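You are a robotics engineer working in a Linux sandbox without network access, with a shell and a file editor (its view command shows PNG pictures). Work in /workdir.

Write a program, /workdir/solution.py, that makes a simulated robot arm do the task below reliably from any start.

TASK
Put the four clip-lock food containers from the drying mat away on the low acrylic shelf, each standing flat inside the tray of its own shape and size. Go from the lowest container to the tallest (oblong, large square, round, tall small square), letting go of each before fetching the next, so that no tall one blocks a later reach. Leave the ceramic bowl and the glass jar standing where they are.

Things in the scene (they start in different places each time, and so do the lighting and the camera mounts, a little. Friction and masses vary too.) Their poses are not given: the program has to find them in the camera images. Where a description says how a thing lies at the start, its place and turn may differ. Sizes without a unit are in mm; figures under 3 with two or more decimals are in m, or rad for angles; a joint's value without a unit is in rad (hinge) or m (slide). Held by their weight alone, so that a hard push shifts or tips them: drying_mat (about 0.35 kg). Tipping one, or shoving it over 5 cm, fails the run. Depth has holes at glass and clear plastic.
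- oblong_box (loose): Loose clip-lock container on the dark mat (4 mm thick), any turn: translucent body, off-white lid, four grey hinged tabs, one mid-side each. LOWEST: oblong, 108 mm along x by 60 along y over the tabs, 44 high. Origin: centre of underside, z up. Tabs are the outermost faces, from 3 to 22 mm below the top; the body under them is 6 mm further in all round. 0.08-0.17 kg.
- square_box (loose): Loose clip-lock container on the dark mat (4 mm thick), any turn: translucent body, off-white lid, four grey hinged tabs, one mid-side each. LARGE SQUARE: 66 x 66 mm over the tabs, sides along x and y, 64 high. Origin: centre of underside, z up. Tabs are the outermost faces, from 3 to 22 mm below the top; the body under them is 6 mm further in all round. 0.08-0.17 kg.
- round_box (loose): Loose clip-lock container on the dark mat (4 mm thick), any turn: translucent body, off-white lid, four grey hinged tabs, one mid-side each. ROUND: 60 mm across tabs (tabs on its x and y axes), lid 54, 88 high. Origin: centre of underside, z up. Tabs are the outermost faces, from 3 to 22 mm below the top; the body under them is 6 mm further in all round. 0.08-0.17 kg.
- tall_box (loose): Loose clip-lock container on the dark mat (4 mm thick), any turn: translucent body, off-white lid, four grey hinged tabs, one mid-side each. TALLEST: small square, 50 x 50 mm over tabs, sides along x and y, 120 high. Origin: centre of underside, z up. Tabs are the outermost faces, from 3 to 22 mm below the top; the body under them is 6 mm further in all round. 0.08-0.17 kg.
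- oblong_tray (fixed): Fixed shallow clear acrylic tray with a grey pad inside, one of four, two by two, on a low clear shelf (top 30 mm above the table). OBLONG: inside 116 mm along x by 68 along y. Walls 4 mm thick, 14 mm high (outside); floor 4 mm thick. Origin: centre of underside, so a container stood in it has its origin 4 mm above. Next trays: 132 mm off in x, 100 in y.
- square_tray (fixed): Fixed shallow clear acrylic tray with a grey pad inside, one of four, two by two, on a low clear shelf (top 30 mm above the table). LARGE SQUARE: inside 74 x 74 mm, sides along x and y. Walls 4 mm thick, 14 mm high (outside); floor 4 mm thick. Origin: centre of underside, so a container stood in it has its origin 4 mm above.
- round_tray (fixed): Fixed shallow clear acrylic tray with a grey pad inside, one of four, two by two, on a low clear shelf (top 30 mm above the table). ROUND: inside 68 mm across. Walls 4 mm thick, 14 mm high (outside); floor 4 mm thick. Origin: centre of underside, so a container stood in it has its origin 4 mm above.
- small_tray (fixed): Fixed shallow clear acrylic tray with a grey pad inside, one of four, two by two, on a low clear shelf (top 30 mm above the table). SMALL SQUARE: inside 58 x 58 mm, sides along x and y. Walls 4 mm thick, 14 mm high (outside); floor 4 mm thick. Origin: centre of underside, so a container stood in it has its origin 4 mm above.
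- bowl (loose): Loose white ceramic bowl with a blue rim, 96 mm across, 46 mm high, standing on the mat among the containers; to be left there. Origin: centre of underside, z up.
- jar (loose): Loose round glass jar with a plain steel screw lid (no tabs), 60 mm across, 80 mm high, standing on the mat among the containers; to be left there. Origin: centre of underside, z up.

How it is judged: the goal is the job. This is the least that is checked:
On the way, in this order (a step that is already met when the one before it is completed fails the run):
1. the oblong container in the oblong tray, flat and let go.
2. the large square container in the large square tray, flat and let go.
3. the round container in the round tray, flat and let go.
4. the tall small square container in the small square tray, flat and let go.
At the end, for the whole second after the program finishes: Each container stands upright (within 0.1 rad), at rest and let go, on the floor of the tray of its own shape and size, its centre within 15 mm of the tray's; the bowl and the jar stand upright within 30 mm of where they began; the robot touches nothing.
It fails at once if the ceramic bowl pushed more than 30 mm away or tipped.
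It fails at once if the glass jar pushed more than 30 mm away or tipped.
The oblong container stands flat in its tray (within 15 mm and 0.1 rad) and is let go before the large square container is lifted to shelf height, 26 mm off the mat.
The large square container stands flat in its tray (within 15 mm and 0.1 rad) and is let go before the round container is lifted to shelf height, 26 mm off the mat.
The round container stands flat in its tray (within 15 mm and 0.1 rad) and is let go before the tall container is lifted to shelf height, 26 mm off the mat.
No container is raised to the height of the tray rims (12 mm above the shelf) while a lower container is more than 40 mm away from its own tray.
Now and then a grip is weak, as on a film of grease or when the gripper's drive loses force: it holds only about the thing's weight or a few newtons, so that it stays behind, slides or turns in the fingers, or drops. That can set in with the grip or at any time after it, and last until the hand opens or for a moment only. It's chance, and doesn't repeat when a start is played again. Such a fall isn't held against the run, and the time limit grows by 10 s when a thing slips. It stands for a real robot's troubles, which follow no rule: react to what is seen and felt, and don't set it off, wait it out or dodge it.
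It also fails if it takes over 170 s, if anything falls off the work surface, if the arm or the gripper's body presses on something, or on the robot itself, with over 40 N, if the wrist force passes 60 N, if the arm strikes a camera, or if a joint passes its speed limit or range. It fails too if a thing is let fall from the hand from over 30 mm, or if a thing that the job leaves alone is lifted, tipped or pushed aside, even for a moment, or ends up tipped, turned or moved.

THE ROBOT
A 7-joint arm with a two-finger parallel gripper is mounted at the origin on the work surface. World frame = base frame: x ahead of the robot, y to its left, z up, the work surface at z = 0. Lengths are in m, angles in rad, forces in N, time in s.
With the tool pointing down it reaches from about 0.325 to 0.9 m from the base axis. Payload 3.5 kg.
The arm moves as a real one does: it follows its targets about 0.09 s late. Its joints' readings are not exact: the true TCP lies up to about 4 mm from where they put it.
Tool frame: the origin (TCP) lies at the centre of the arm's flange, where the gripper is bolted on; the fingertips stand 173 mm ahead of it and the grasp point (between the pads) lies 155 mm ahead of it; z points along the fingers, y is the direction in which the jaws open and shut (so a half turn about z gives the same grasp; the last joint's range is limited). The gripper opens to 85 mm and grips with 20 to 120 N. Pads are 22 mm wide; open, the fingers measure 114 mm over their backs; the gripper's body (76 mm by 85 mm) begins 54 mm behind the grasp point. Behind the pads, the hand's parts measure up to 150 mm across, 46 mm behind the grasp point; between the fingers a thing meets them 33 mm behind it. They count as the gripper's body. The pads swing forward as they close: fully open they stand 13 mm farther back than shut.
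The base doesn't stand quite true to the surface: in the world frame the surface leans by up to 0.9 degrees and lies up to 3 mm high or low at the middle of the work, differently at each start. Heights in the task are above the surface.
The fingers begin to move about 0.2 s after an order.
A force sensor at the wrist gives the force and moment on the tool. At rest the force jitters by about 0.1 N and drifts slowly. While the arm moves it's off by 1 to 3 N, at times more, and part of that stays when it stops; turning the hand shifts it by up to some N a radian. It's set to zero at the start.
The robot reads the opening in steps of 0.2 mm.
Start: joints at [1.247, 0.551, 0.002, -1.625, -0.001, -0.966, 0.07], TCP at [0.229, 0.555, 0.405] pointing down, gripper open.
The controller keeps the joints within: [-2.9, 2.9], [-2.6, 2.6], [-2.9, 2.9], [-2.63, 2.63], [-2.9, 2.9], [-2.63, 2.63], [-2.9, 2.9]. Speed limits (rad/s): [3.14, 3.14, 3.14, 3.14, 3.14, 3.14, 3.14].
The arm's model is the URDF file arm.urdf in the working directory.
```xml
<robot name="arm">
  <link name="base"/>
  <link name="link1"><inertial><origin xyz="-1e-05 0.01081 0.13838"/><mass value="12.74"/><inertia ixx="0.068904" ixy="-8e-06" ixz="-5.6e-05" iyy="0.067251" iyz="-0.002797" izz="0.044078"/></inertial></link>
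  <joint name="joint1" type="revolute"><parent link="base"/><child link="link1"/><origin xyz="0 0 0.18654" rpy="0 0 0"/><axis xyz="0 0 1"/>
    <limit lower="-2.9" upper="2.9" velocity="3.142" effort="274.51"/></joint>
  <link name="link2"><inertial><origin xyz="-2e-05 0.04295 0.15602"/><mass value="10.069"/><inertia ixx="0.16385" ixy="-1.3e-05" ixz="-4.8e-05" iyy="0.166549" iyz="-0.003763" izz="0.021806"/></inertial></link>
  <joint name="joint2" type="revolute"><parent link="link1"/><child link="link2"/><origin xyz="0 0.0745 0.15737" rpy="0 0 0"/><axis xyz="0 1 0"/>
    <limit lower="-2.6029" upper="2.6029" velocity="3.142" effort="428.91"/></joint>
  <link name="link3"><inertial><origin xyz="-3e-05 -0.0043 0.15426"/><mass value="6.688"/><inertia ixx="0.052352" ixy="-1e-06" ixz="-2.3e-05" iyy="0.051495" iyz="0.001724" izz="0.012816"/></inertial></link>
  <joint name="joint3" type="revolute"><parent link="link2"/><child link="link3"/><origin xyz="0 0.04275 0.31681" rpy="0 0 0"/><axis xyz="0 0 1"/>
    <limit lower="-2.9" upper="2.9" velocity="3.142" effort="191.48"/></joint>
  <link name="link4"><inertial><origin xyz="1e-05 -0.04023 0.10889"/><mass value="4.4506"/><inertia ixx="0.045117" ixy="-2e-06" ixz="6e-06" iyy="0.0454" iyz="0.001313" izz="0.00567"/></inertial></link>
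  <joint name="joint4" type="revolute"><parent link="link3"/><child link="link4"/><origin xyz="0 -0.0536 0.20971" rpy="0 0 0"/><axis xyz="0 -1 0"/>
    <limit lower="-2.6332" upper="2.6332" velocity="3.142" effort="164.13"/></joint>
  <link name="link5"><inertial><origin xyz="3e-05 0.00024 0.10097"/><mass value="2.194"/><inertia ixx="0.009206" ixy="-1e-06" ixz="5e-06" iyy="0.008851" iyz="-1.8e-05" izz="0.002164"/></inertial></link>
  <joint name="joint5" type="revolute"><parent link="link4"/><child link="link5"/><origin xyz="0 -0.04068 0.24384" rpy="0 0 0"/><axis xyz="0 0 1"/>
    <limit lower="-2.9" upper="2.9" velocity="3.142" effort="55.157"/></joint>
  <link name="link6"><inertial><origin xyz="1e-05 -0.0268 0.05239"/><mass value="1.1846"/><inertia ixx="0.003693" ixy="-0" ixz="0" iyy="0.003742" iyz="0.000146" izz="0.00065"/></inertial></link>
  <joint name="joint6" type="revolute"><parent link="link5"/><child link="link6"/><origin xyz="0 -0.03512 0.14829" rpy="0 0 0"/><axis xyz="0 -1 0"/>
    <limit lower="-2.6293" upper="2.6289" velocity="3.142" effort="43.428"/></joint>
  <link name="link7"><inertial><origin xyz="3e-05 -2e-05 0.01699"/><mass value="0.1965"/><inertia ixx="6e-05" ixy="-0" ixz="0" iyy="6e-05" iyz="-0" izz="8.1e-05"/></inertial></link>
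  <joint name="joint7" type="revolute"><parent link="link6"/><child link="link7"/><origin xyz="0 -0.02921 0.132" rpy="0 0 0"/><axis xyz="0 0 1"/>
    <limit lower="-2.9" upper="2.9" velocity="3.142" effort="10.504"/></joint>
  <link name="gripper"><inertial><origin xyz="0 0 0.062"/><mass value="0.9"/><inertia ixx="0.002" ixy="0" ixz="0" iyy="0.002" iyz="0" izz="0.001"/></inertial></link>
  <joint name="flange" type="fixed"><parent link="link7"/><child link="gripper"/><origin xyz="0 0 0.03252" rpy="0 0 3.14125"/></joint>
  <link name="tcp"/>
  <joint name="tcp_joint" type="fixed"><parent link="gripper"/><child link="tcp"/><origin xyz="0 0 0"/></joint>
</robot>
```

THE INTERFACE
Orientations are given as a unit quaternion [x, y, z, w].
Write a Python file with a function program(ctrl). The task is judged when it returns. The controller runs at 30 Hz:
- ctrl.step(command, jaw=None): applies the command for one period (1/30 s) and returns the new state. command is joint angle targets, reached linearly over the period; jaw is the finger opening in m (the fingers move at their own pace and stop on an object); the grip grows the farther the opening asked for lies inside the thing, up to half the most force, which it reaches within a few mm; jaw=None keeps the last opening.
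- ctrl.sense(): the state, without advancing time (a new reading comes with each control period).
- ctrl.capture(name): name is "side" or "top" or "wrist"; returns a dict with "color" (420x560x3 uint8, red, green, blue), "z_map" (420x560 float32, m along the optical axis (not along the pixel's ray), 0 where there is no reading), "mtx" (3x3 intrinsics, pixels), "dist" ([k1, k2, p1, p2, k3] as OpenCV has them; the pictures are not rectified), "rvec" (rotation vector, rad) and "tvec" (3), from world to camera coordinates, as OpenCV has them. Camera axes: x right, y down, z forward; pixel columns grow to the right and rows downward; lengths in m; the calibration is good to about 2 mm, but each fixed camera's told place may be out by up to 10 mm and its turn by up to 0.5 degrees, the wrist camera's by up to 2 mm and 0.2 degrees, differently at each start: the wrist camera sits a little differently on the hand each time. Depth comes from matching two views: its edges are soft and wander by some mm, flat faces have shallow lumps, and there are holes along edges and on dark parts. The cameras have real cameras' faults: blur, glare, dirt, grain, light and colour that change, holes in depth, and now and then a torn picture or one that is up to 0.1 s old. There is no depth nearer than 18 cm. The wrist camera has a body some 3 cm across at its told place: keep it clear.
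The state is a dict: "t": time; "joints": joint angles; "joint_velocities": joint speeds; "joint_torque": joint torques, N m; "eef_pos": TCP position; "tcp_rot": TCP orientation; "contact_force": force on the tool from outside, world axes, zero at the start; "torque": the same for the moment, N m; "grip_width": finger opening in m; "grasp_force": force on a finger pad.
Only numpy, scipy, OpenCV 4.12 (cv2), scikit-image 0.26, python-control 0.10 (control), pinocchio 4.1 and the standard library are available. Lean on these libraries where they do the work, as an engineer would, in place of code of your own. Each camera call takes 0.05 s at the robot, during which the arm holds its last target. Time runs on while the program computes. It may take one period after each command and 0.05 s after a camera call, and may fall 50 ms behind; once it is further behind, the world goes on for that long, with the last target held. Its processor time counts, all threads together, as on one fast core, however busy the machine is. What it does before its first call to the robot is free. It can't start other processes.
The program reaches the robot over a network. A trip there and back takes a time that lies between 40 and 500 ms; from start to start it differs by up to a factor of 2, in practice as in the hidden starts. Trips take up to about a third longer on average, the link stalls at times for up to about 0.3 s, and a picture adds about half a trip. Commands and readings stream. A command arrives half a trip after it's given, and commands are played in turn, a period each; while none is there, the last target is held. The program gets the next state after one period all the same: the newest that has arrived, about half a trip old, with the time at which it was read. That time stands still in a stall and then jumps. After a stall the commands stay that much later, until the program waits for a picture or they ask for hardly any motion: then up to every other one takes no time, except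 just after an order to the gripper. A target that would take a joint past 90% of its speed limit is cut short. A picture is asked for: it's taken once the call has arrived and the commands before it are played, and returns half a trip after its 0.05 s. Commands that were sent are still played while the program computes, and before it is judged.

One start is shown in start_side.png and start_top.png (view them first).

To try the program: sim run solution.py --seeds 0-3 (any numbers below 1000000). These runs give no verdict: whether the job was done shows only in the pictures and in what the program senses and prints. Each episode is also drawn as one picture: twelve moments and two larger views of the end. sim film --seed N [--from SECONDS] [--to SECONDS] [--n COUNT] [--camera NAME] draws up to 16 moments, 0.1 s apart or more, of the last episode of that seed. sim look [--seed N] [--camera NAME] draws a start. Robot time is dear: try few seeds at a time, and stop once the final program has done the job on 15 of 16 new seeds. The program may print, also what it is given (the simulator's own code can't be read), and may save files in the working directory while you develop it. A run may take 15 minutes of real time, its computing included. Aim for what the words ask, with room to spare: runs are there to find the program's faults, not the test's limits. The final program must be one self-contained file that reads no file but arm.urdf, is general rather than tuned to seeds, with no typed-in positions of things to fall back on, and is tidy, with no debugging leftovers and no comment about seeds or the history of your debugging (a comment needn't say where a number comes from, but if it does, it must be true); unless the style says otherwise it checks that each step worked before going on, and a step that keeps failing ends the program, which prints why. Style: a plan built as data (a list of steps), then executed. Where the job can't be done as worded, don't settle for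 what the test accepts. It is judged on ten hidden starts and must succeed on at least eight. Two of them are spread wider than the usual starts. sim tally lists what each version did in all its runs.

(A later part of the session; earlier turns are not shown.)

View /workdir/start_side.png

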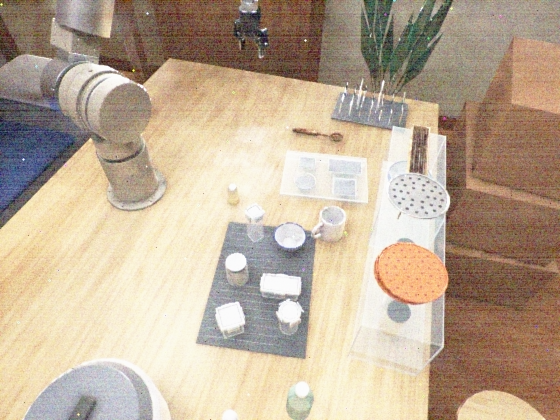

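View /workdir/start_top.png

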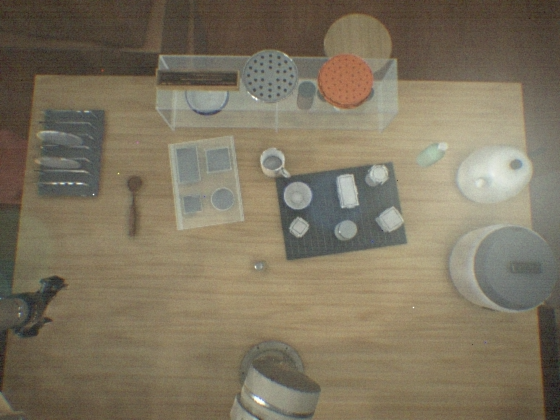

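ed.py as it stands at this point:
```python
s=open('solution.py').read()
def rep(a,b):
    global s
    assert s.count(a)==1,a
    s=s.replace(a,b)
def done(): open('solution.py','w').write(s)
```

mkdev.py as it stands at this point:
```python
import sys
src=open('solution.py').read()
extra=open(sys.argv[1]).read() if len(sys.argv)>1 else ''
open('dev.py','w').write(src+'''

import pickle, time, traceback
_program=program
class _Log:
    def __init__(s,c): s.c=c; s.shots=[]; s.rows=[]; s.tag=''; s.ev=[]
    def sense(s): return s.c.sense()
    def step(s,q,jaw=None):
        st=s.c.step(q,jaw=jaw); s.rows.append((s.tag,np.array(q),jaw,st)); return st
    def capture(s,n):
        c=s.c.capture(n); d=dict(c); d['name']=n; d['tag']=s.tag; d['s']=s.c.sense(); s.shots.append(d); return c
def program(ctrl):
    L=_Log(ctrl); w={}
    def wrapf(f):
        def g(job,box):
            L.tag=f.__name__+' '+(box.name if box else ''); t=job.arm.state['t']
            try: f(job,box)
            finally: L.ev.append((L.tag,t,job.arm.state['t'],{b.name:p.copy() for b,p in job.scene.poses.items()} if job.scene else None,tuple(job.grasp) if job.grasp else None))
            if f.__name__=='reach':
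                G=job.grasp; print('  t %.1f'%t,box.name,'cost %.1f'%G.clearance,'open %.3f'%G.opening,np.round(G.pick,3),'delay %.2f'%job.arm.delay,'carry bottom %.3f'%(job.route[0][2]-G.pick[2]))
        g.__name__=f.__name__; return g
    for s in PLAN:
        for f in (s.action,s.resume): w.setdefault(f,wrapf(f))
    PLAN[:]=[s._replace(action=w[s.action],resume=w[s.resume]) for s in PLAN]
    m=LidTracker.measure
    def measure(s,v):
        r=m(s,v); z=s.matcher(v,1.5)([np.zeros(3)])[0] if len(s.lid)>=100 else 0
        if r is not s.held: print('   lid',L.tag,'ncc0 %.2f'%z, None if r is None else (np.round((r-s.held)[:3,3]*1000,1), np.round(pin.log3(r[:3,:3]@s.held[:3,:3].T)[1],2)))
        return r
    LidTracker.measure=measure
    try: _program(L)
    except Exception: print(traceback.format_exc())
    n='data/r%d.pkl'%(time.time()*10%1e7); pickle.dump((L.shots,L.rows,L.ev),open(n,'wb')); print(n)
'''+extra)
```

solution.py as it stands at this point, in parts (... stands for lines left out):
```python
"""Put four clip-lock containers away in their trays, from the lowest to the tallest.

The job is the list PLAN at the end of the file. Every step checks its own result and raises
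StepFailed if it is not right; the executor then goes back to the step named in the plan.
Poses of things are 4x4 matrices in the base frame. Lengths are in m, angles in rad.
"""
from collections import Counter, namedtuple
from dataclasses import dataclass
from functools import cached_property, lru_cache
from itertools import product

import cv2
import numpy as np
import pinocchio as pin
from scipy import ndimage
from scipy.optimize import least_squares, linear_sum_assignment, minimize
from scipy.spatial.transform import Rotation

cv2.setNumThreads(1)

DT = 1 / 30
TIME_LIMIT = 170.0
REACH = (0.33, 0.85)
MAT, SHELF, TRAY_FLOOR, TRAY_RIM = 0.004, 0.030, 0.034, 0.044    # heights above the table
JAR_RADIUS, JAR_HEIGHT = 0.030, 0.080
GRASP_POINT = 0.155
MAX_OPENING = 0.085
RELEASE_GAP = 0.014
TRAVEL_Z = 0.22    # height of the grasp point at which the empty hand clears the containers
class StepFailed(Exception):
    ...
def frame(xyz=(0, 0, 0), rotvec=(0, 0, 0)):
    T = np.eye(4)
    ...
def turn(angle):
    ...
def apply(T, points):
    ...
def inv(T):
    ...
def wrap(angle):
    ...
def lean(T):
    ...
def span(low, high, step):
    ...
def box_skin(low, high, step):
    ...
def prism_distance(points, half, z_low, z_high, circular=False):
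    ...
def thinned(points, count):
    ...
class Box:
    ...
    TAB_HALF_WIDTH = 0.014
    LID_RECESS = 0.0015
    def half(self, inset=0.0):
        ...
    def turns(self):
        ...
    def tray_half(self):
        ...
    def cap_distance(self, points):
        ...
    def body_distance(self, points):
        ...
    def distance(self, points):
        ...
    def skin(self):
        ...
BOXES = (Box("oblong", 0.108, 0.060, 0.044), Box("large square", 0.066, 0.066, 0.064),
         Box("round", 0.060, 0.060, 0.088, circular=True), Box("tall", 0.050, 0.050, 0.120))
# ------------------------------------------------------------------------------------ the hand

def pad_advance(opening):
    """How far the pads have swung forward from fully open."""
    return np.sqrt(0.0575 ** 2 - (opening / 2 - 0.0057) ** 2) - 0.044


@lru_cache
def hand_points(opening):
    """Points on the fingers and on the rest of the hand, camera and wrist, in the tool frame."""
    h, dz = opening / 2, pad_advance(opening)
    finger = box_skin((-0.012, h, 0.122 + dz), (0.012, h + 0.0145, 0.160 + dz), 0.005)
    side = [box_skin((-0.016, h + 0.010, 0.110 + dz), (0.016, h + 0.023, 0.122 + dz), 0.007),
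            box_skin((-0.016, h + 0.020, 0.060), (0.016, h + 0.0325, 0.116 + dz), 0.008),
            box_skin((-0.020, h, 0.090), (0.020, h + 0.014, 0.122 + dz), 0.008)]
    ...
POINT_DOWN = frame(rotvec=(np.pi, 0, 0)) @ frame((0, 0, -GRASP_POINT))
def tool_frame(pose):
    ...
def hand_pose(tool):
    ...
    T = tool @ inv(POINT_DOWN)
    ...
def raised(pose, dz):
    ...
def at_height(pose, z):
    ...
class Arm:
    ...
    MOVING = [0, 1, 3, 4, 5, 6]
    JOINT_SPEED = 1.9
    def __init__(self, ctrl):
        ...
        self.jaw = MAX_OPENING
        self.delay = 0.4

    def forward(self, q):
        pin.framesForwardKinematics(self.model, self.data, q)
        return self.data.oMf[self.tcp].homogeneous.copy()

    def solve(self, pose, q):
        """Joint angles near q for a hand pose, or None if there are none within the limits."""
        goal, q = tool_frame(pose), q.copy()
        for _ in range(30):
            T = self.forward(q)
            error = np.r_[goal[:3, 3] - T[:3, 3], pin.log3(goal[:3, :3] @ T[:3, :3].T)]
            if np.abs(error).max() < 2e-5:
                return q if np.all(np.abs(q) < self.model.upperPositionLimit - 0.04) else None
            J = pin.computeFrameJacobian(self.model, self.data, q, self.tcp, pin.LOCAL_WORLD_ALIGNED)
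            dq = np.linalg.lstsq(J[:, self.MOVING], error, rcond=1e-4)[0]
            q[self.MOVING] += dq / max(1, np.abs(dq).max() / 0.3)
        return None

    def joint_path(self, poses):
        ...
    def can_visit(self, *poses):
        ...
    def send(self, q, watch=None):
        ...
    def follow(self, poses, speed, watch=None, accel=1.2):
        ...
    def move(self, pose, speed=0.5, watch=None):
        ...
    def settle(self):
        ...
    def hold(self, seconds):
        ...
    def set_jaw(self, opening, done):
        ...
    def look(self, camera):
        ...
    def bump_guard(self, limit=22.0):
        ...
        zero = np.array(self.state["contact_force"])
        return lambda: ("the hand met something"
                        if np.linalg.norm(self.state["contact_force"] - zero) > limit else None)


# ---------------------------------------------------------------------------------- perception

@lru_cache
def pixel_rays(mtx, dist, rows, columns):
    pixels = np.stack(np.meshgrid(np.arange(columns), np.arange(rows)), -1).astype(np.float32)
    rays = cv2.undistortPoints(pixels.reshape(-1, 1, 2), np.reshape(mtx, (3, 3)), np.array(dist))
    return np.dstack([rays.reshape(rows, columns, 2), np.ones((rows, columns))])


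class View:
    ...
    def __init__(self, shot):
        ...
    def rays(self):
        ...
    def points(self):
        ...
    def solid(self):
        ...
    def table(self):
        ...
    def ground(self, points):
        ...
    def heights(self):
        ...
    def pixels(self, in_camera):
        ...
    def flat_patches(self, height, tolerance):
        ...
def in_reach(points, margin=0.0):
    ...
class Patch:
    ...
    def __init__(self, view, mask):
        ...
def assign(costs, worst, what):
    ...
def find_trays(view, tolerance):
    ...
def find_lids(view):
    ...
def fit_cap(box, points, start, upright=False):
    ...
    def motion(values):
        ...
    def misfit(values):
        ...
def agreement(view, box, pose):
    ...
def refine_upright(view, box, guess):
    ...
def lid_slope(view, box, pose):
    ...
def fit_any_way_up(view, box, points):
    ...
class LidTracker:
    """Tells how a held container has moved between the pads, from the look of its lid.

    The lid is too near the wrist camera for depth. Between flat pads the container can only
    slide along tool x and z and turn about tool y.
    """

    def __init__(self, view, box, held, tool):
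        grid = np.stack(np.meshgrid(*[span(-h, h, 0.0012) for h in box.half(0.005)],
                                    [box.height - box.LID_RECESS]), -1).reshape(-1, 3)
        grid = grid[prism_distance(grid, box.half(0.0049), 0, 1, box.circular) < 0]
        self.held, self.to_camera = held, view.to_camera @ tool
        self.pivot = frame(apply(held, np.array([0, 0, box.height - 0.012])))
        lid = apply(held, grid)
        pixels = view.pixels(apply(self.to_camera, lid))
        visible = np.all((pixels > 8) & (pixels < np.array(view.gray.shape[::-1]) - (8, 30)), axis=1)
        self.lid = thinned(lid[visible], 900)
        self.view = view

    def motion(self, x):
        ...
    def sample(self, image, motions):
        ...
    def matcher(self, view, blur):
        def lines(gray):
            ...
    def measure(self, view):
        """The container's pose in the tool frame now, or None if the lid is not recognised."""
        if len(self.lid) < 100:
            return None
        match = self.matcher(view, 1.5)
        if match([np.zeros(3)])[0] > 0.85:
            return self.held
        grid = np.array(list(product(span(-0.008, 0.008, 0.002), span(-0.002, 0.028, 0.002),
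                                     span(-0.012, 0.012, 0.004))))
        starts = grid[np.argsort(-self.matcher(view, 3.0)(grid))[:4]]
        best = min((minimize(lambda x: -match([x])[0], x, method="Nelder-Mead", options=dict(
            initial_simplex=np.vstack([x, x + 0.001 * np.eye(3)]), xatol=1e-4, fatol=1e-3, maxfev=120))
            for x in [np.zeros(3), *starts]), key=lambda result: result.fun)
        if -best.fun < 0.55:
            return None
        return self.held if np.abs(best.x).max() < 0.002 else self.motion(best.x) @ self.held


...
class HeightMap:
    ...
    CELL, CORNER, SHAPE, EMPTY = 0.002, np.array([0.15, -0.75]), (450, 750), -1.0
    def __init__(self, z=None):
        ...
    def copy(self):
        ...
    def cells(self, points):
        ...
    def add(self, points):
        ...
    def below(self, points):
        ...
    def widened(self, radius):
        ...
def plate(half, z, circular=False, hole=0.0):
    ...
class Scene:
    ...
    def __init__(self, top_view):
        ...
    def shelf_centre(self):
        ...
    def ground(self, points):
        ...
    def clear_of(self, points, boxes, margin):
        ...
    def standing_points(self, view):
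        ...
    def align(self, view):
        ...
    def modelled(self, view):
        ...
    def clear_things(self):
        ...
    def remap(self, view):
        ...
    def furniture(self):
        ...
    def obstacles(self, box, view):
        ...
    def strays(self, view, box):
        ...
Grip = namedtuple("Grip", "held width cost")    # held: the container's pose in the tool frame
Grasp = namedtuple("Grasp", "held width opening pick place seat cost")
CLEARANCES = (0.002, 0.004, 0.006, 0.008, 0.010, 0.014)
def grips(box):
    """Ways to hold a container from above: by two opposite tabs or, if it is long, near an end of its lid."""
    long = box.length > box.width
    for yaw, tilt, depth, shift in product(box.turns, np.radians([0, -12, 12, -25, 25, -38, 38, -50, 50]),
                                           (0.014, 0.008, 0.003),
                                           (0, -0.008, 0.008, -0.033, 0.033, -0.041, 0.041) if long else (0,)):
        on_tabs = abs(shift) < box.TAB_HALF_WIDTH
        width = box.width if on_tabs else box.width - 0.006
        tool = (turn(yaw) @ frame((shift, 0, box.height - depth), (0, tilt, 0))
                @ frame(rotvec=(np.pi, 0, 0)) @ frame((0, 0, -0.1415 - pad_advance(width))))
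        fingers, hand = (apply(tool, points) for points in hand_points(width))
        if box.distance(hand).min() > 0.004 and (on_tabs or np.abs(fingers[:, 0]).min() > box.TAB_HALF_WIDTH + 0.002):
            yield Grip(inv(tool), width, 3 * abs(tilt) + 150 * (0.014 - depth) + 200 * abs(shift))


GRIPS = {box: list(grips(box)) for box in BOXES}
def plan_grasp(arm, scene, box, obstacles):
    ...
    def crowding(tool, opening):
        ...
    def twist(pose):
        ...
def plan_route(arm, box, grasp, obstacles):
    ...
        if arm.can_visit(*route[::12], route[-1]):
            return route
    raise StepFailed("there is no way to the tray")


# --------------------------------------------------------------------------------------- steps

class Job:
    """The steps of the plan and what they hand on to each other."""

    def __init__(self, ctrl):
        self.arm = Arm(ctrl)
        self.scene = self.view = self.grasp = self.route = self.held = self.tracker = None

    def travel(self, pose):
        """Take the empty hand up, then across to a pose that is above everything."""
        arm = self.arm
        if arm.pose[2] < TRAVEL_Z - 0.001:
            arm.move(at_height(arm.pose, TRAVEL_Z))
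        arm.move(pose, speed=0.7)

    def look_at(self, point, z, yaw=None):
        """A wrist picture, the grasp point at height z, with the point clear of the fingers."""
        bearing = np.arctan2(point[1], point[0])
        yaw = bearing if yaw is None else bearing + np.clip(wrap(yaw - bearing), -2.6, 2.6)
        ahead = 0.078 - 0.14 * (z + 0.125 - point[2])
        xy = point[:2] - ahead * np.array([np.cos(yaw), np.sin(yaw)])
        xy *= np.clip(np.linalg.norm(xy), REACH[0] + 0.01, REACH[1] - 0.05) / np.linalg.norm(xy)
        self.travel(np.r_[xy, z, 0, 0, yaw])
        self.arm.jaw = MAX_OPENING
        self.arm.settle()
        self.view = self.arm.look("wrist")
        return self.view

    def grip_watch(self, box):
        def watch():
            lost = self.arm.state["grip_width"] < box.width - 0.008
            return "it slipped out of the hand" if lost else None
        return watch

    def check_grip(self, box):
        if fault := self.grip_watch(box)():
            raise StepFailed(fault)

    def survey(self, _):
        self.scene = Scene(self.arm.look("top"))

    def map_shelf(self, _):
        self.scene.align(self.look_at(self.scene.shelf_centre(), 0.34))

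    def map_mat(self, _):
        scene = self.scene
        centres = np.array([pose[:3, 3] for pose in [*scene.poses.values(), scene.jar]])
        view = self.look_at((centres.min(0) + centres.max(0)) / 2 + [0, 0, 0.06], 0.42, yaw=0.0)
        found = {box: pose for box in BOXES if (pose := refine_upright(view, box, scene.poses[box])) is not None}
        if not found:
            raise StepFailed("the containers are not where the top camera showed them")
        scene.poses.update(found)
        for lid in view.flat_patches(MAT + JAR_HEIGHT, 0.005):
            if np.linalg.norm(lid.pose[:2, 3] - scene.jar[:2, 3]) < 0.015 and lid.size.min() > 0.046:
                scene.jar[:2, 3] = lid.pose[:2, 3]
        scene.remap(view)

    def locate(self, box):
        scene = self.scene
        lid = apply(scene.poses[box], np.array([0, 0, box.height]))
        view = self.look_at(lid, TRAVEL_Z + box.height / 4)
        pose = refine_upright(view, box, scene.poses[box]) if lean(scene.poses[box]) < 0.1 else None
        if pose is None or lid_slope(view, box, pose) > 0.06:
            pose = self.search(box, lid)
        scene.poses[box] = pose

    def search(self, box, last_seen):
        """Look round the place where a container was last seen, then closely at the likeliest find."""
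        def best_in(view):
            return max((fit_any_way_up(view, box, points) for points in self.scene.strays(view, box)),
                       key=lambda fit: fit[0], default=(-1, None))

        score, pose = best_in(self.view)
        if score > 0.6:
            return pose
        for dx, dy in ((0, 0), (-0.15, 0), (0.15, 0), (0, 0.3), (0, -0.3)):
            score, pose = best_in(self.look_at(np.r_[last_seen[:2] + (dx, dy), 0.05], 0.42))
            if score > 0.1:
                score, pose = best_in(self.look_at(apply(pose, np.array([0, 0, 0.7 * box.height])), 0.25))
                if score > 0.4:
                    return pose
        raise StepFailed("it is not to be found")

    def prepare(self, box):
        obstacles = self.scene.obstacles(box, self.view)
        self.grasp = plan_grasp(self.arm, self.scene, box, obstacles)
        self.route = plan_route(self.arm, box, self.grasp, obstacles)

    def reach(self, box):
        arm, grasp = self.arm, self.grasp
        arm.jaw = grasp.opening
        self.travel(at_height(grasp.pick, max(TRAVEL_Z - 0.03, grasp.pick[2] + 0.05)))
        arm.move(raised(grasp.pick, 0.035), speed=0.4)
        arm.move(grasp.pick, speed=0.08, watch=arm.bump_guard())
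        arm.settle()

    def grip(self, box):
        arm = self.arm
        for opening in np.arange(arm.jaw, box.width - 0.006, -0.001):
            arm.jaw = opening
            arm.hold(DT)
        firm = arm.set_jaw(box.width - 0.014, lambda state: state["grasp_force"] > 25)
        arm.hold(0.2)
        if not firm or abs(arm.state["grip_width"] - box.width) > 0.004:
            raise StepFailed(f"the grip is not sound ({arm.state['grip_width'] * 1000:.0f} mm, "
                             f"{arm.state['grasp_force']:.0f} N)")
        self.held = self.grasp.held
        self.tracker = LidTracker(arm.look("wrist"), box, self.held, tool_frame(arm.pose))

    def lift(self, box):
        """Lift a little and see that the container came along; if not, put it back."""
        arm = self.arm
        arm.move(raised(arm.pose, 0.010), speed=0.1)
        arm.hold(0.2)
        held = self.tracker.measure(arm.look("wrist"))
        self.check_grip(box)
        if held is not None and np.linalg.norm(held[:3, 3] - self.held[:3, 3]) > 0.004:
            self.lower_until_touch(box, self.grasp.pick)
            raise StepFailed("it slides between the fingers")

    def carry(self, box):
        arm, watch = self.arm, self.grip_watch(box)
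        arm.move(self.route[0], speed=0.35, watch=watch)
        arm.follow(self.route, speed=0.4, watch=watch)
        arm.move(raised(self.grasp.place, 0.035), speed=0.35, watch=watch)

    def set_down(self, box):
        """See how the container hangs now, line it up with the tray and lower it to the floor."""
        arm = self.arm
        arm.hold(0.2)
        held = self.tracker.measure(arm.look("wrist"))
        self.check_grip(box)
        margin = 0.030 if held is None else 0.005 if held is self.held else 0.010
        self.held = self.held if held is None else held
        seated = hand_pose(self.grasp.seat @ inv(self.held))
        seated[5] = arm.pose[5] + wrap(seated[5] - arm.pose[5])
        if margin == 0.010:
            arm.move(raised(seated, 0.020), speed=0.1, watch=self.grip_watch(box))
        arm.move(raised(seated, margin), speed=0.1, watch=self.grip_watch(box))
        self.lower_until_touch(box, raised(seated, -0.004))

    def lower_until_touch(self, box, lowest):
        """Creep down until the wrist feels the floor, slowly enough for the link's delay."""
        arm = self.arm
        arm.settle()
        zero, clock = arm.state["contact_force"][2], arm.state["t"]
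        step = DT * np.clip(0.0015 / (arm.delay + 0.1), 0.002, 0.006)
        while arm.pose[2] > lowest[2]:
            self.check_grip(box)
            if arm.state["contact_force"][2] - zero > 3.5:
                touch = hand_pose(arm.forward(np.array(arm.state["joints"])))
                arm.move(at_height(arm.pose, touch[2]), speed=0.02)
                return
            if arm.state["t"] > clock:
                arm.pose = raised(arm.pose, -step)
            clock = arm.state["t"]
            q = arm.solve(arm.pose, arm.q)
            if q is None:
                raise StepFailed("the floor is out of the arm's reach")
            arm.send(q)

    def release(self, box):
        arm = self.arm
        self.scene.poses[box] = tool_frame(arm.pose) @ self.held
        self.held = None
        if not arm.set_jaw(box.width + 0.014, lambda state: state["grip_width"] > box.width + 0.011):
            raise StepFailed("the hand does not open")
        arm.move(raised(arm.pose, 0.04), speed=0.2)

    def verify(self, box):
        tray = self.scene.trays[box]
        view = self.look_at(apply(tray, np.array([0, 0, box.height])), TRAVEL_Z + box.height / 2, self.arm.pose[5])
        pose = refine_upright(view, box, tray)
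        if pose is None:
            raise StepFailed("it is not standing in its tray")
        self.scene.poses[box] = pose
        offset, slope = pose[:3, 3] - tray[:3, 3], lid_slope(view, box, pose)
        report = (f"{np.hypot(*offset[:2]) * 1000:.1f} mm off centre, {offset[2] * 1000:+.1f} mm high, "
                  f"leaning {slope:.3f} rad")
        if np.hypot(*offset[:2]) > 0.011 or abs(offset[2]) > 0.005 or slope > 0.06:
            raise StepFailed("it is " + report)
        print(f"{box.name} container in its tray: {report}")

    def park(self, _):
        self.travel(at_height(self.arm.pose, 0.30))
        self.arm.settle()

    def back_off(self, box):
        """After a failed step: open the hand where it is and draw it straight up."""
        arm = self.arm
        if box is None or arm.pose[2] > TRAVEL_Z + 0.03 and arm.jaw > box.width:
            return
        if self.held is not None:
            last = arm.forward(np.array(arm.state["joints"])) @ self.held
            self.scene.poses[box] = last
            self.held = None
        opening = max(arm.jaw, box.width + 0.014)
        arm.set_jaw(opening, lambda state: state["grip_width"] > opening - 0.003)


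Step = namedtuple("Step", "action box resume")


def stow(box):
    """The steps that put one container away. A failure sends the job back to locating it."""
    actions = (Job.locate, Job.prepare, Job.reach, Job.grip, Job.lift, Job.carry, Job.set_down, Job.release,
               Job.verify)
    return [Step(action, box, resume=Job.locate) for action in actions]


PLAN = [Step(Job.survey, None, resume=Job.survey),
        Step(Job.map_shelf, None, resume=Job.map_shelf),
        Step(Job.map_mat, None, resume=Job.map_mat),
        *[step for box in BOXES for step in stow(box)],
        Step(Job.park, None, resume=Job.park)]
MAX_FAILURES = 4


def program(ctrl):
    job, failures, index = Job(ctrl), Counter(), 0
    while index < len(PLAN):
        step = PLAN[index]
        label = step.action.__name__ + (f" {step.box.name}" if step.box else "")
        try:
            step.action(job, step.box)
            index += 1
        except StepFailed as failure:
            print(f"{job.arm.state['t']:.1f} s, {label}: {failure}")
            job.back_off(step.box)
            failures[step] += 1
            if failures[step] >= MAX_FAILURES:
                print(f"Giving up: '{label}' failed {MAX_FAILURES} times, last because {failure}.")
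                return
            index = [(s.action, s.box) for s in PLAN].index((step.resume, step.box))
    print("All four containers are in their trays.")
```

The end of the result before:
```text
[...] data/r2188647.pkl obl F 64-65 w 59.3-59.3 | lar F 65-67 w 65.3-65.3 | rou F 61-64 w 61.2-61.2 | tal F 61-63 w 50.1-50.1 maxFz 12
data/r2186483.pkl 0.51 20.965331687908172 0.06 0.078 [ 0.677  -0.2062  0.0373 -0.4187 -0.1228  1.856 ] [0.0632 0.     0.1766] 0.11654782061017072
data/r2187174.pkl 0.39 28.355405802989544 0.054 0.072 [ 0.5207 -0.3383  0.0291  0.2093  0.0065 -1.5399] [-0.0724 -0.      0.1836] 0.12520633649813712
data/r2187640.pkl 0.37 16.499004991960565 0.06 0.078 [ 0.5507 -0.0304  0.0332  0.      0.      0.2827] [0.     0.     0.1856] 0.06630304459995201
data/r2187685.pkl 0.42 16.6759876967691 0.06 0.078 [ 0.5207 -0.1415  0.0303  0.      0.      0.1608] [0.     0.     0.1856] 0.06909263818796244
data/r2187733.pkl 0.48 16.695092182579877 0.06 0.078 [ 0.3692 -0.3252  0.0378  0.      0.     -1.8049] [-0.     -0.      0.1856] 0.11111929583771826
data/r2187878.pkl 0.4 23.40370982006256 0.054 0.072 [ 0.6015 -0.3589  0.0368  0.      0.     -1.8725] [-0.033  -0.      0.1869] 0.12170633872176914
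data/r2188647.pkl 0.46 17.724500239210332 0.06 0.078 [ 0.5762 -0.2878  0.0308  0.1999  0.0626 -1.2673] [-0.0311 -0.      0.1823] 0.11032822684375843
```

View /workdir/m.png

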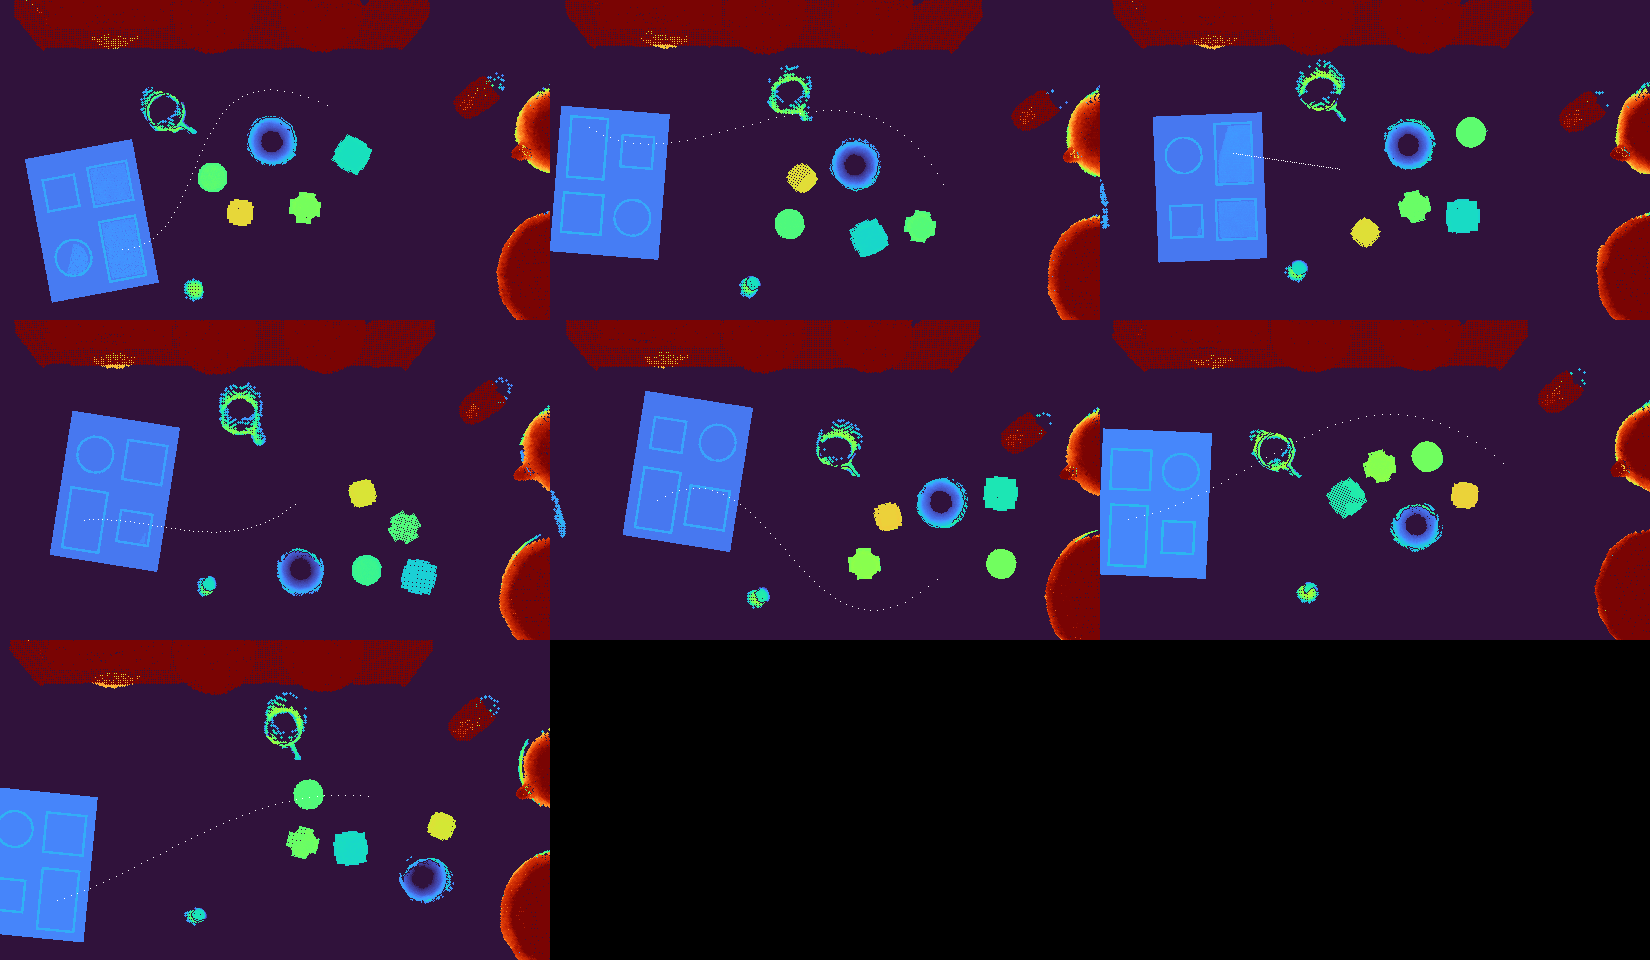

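```bash
cd /workdir; python - <<'E'
from ed import *
import ed
a=ed.s.index('class Job:')
ed.s=ed.s[:a]+'''class Job:
    """The steps of the plan and what they hand on to each other."""

    def __init__(self, ctrl):
        self.arm = Arm(ctrl)
        self.scene = self.view = self.grasp = self.route = self.tracker = None
        self.held = None        # pose in the tool frame of the container in the hand
        self.astray = set()     # containers that fell and have not been found yet
        self.seated = set()     # containers last seen standing properly in their trays
        self.falls = 0
        self.retries = 0        # failures of the present step; each one changes the point of view

    def travel(self, pose):
        """Take the empty hand up, then across to a pose that is above the containers."""
        arm = self.arm
        if arm.pose[2] < TRAVEL_Z - 0.001:
            arm.move(at_height(arm.pose, TRAVEL_Z))
        arm.move(pose, speed=0.7)

    def look_at(self, point, z, yaw=None):
        """A wrist picture, the grasp point at height z, with the point clear of the fingers."""
        bearing = np.arctan2(point[1], point[0])
        yaw = (bearing if yaw is None else yaw) + 0.5 * self.retries * (-1) ** self.retries
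        yaw = bearing + np.clip(wrap(yaw - bearing), -2.5, 2.5)
        z += 0.02 * self.retries
        ahead = 0.078 - 0.14 * (z + 0.125 - point[2])
        xy = point[:2] - ahead * np.array([np.cos(yaw), np.sin(yaw)])
        xy *= np.clip(np.linalg.norm(xy), REACH[0] + 0.01, REACH[1] - 0.08) / np.linalg.norm(xy)
        self.travel(np.r_[xy, z, 0, 0, yaw])
        self.arm.jaw = MAX_OPENING
        self.arm.settle()
        self.view = self.arm.look("wrist")
        return self.view

    def grip_fault(self):
        return "it slipped out of the hand" if self.arm.state["grip_width"] < self.grasp.width - 0.016 else None

    def check_grip(self):
        if fault := self.grip_fault():
            raise StepFailed(fault)

    def look_in_hand(self):
        """The held container's pose in the tool frame as it is now, or None if that cannot be told."""
        self.arm.hold(0.2)
        for _ in range(2):
            view = self.arm.look("wrist")
            self.check_grip()
            if (held := self.tracker.measure(view)) is not None:
                return held
        return None

    def lower_until_touch(self, lowest_z):
        """Creep down until the wrist feels a floor, slowly enough for the link's delay."""
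        arm = self.arm
        arm.settle()
        zero, clock = arm.state["contact_force"][2], arm.state["t"]
        step = DT * np.clip(0.0015 / (arm.delay + 0.1), 0.002, 0.006)
        while arm.pose[2] > lowest_z:
            self.check_grip()
            if arm.state["contact_force"][2] - zero > 3.5:
                arm.move(at_height(arm.pose, arm.measured_pose()[2]), speed=0.02)
                return
            pose = raised(arm.pose, -step if arm.state["t"] > clock else 0)    # wait while the link stalls
            clock, q = arm.state["t"], arm.solve(pose, arm.q)
            if q is None:
                raise StepFailed("the floor is out of the arm's reach")
            arm.pose = pose
            arm.send(q)

    def open_hand(self):
        opening = min(self.grasp.opening, self.grasp.width + RELEASE_GAP)
        return self.arm.set_jaw(opening, lambda state: state["grip_width"] > opening - 0.002)

    def seating(self, box):
        """Note whether the container, as last seen, stands properly in its tray; describe how it stands."""
        pose, tray = self.scene.poses[box], self.scene.trays[box]
        offset = pose[:3, 3] - tray[:3, 3]
        slope = lid_slope(self.view, box, pose) if lean(pose) < 0.1 else lean(pose)
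        if np.hypot(*offset[:2]) < 0.011 and abs(offset[2]) < 0.005 and slope < 0.06:
            self.seated.add(box)
        else:
            self.seated.discard(box)
        return f"{np.hypot(*offset[:2]) * 1000:.1f} mm off centre, {offset[2] * 1000:+.1f} mm high, leaning {slope:.3f} rad"

    def search(self, box, last_seen):
        """Look round the place where a container was last seen, then closely at the likeliest find."""
        def best_in(view):
            return max((fit_any_way_up(view, box, points) for points in self.scene.strays(view, box)),
                       key=lambda fit: fit[0], default=(-1, None))

        for offset in ((0, 0), (-0.18, 0), (0.18, 0), (0, 0.3), (0, -0.3)):
            score, pose = best_in(self.look_at(np.r_[last_seen[:2] + offset, 0.05], 0.36))
            for yaw in (None, np.arctan2(last_seen[1], last_seen[0]) + np.pi / 2):
                if score > 0.0:
                    centre = apply(pose, np.array([0, 0, 0.7 * box.height]))
                    score, pose = best_in(self.look_at(centre, max(TRAVEL_Z, centre[2] + 0.13), yaw))
                    if score > 0.4:
                        return pose
        raise StepFailed("it is not to be found")

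    # The actions that the plan is made of.

    def survey(self, _):
        self.scene = Scene(self.arm.look("top"))

    def map_shelf(self, _):
        self.scene.align(self.look_at(self.scene.shelf_centre(), 0.34))

    def map_mat(self, _):
        scene = self.scene
        centres = np.array([pose[:3, 3] for pose in [*scene.poses.values(), scene.jar]])
        view = self.look_at((centres.min(0) + centres.max(0)) / 2 + [0, 0, 0.06], 0.42, yaw=0.0)
        found = {box: pose for box in BOXES if (pose := refine_upright(view, box, scene.poses[box])) is not None}
        if not found:
            raise StepFailed("the containers are not where the top camera showed them")
        scene.poses.update(found)
        for lid in view.flat_patches(MAT + JAR_HEIGHT, 0.005):
            if np.linalg.norm(lid.pose[:2, 3] - scene.jar[:2, 3]) < 0.015 and lid.size.min() > 0.046:
                scene.jar[:2, 3] = lid.pose[:2, 3]
        scene.remap(view)

    def locate(self, box):
        guess, pose = self.scene.poses[box], None
        lid = apply(guess, np.array([0, 0, box.height]))
        if box not in self.astray and lean(guess) < 0.1:
            view = self.look_at(lid, TRAVEL_Z + box.height / 4)
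            pose = refine_upright(view, box, guess)
        if pose is None or lid_slope(self.view, box, pose) > 0.06:
            pose = self.search(box, lid)
        self.scene.poses[box] = pose
        self.astray.discard(box)
        self.seating(box)

    def prepare(self, box):
        obstacles = self.scene.obstacles(box, self.view)
        self.grasp = plan_grasp(self.arm, self.scene, box, obstacles)
        self.route = plan_route(self.arm, box, self.grasp, obstacles)

    def reach(self, _):
        arm, pick = self.arm, self.grasp.pick
        arm.jaw = self.grasp.opening
        self.travel(at_height(pick, max(TRAVEL_Z - 0.02, pick[2] + 0.05)))
        arm.move(raised(pick, 0.035), speed=0.4)
        arm.move(pick, speed=0.08, watch=arm.bump_guard())
        arm.settle()

    def grip(self, box):
        arm, width = self.arm, self.grasp.width
        for opening in np.arange(arm.jaw, width - 0.008, -0.001):    # gently: the pads swing down as they close
            arm.jaw = opening
            arm.hold(DT)
        firm = arm.set_jaw(width - 0.020, lambda state: state["grasp_force"] > 25)
        arm.hold(0.2)
        if not firm or not -0.007 < arm.state["grip_width"] - width < 0.008:
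            raise StepFailed(f"the grip is not sound ({arm.state['grip_width'] * 1000:.0f} mm, "
                             f"{arm.state['grasp_force']:.0f} N)")
        self.held = self.grasp.held
        self.tracker = LidTracker(arm.look("wrist"), box, self.grasp, tool_frame(arm.pose))

    def lift(self, _):
        """Lift a little and see that the container came along."""
        self.arm.move(raised(self.arm.pose, 0.010), speed=0.1)
        held = self.look_in_hand()
        if held is not None and held is not self.held:
            raise StepFailed("it slides between the fingers")
        if self.arm.state["grasp_force"] < 15:
            raise StepFailed("the grip has gone weak")

    def carry(self, _):
        self.arm.move(self.route[0], speed=0.35, watch=self.grip_fault)
        self.arm.follow(self.route, speed=0.4, watch=self.grip_fault)

    def set_down(self, box):
        """See how the container hangs, line it up with the tray and lower it, in two stages, to the floor."""
        arm = self.arm
        for gap in (0.028, 0.005):
            held = self.look_in_hand()
            if held is None:    # it may hang as low as its farthest corner allows
                pads = np.array([0, 0, GRASP_POINT])
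                gap = np.linalg.norm(apply(self.held, box.skin) - pads, axis=1).max() + 0.025 - (
                    self.grasp.place[2] - self.grasp.seat[2, 3])
            elif held is not self.grasp.held:
                self.held, gap = held, gap + 0.005
            seated = hand_pose(self.grasp.seat @ inv(self.held))
            seated[5] = arm.pose[5] + wrap(seated[5] - arm.pose[5])
            if np.linalg.norm((seated - arm.pose)[:2]) > 0.001:
                arm.move(at_height(seated, max(arm.pose[2], seated[2] + 0.02)), speed=0.15, watch=self.grip_fault)
            arm.move(raised(seated, gap), speed=0.3 if gap > 0.02 else 0.1, watch=self.grip_fault)
        self.lower_until_touch(seated[2] - 0.004)

    def release(self, box):
        self.scene.poses[box], self.held = tool_frame(self.arm.pose) @ self.held, None
        if not self.open_hand():
            raise StepFailed("the hand does not open")
        self.arm.move(raised(self.arm.pose, 0.04), speed=0.2)

    def verify(self, box):
        tray = self.scene.trays[box]
        lid = apply(tray, np.array([0, 0, box.height]))
        pose = refine_upright(self.look_at(lid, TRAVEL_Z + box.height / 2, self.arm.pose[5]), box, tray)
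        if pose is None:
            raise StepFailed("it is not standing in its tray")
        self.scene.poses[box] = pose
        report = self.seating(box)
        if box not in self.seated:
            raise StepFailed("it is " + report)
        print(f"The {box.name} container is in its tray: {report}.")

    def park(self, _):
        self.travel(at_height(self.arm.pose, 0.30))
        self.arm.settle()

    def free_hand(self, box):
        """After a failed step: put down what is still in the hand, and open it."""
        arm = self.arm
        if self.held is not None:
            with suppress(StepFailed):
                bottom = apply(tool_frame(arm.pose) @ self.held, box.skin)
                self.lower_until_touch(arm.pose[2] - np.min(bottom[:, 2] - self.scene.ground(bottom)) + MAT)
            self.scene.poses[box], self.held = tool_frame(arm.pose) @ self.held, None
            if self.grip_fault() and arm.pose[2] > self.grasp.pick[2] + 0.012:
                self.astray.add(box)
                self.falls += 1
        if self.grasp is not None and arm.jaw < self.grasp.width:
            self.open_hand()


# ---------------------------------------------------------------------------------------- plan

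# resume: the action, for the same container, to go back to after a failure.
# needed: a test of (job, box); the step is passed over when it is false.
Step = namedtuple("Step", "action box resume needed", defaults=[lambda job, box: True])
MAX_FAILURES = 4


def not_in_tray(job, box):
    return box not in job.seated


def something_fell(job, _):
    return job.falls > 0


def stow(box):
    """The steps that put one container away."""
    moves = (Job.prepare, Job.reach, Job.grip, Job.lift, Job.carry, Job.set_down, Job.release)
    return [Step(Job.locate, box, Job.locate),
            *[Step(action, box, Job.locate, not_in_tray) for action in moves],
            Step(Job.verify, box, Job.locate)]


PLAN = [Step(Job.survey, None, Job.survey),
        Step(Job.map_shelf, None, Job.map_shelf),
        Step(Job.map_mat, None, Job.map_mat),
        *[step for box in BOXES for step in stow(box)],
        *[Step(Job.verify, box, Job.locate, something_fell) for box in BOXES[:-1]],
        Step(Job.park, None, Job.park)]


def program(ctrl):
    job, failures, index = Job(ctrl), Counter(), 0
    while index < len(PLAN):
        step = PLAN[index]
        job.retries = failures[step] + failures[Step(Job.prepare, step.box, Job.locate, not_in_tray)]
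        try:
            if step.needed(job, step.box):
                step.action(job, step.box)
            index += 1
        except StepFailed as failure:
            label = step.action.__name__ + (f" ({step.box.name})" if step.box else "")
            print(f"At {job.arm.state['t']:.1f} s, {label} failed: {failure}.")
            job.free_hand(step.box)
            failures[step] += 1
            if failures[step] >= MAX_FAILURES:
                print(f"Giving up: {label} failed {MAX_FAILURES} times, last because {failure}.")
                with suppress(StepFailed):
                    job.park(None)
                return
            index = [(s.action, s.box) for s in PLAN].index((step.resume, step.box))
    print("All four containers are in their trays.")
'''
rep("from dataclasses","from contextlib import suppress\nfrom dataclasses")
rep("TIME_LIMIT = 170.0\n","")
rep('''    def solve(self, pose, q):''','''    def measured_pose(self):
        return hand_pose(self.forward(np.array(self.state["joints"])))

    def solve(self, pose, q):''')
rep("def __init__(self, view, box, held, tool):","def __init__(self, view, box, grasp, tool):")
rep('''        self.held, self.to_camera = held, view.to_camera @ tool
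        self.pivot = frame(apply(held, np.array([0, 0, box.height - 0.012])))
        lid = apply(held, grid)
''','''        self.held, self.to_camera = grasp.held, view.to_camera @ tool
        self.pivot = frame((0, 0, pad_centre(grasp.width)))
        lid = apply(grasp.held, grid)
''')
rep("span(-0.012, 0.012, 0.004)","span(-0.016, 0.016, 0.004)")
rep("-0.1415 - pad_advance(width)","-pad_centre(width)")
rep('''@lru_cache
def hand_points''','''def pad_centre(opening):
    return 0.1415 + pad_advance(opening)


@lru_cache
def hand_points''')
rep('''        job.retries = failures[step] + failures[Step(Job.prepare, step.box, Job.locate, not_in_tray)]
''','''        job.retries = sum(count for failed, count in failures.items()
                          if (failed.resume, failed.box) == (step.action, step.box)) % MAX_FAILURES
''')
rep("# failures of the present step; each one changes the point of view","# times the job came back to this step; each changes the point of view")
done()
E
sed -i "s/G.clearance/G.cost/; s/'open %.3f'%G.opening/'w %.3f open %.3f'%(G.width,G.opening)/" mkdev.py
cat > inj_scan.py <<'E'

del PLAN[5:]
E
python mkdev.py inj_scan.py; sim run dev.py --seeds 10-29 | grep -v -e peaks -e printed -e drawn | tee scan.txt
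```

```text
seed 10: ran (8.77 s, 0.98 s of it while the program computed)
    All four containers are in their trays.
    data/r2191313.pkl
seed 11: ran (8.36 s, 1.08 s of it while the program computed)
    All four containers are in their trays.
    data/r2191312.pkl
seed 12: ran (8.37 s, 1.0 s of it while the program computed)
    All four containers are in their trays.
    data/r2191313.pkl
seed 13: ran (9.28 s, 1.08 s of it while the program computed)
    All four containers are in their trays.
    data/r2191316.pkl
seed 14: ran (9.32 s, 1.17 s of it while the program computed)
    All four containers are in their trays.
    data/r2191440.pkl
seed 15: ran (9.24 s, 1.16 s of it while the program computed)
    All four containers are in their trays.
    data/r2191439.pkl
seed 16: ran (9.24 s, 1.08 s of it while the program computed)
    All four containers are in their trays.
    data/r2191439.pkl
seed 17: ran (8.65 s, 0.94 s of it while the program computed)
    All four containers are in their trays.
    data/r2191444.pkl
seed 18: ran (9.41 s, 1.18 s of it while the program computed)
    All four containers are in their trays.
    data/r2191566.pkl
seed 19: ran (8.94 s, 1.11 s of it while the program computed)
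    All four containers are in their trays.
    data/r2191566.pkl
seed 20: ran (9.05 s, 1.04 s of it while the program computed)
    All four containers are in their trays.
    data/r2191564.pkl
seed 21: ran (8.73 s, 1.1 s of it while the program computed)
    All four containers are in their trays.
    data/r2191568.pkl
seed 22: ran (8.47 s, 1.12 s of it while the program computed)
    All four containers are in their trays.
    data/r2191690.pkl
seed 23: ran (8.61 s, 0.98 s of it while the program computed)
    All four containers are in their trays.
    data/r2191690.pkl
seed 24: ran (8.22 s, 1.07 s of it while the program computed)
    All four containers are in their trays.
    data/r2191688.pkl
seed 25: ran (8.9 s, 1.01 s of it while the program computed)
    All four containers are in their trays.
    data/r2191692.pkl
seed 26: ran (8.76 s, 0.92 s of it while the program computed)
    All four containers are in their trays.
    data/r2191817.pkl
seed 27: ran (9.09 s, 1.12 s of it while the program computed)
    All four containers are in their trays.
    data/r2191815.pkl
seed 28: ran (9.1 s, 1.07 s of it while the program computed)
    All four containers are in their trays.
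    data/r2191817.pkl
seed 29: ran (9.21 s, 1.12 s of it while the program computed)
    All four containers are in their trays.
    data/r2191816.pkl
20 run
```

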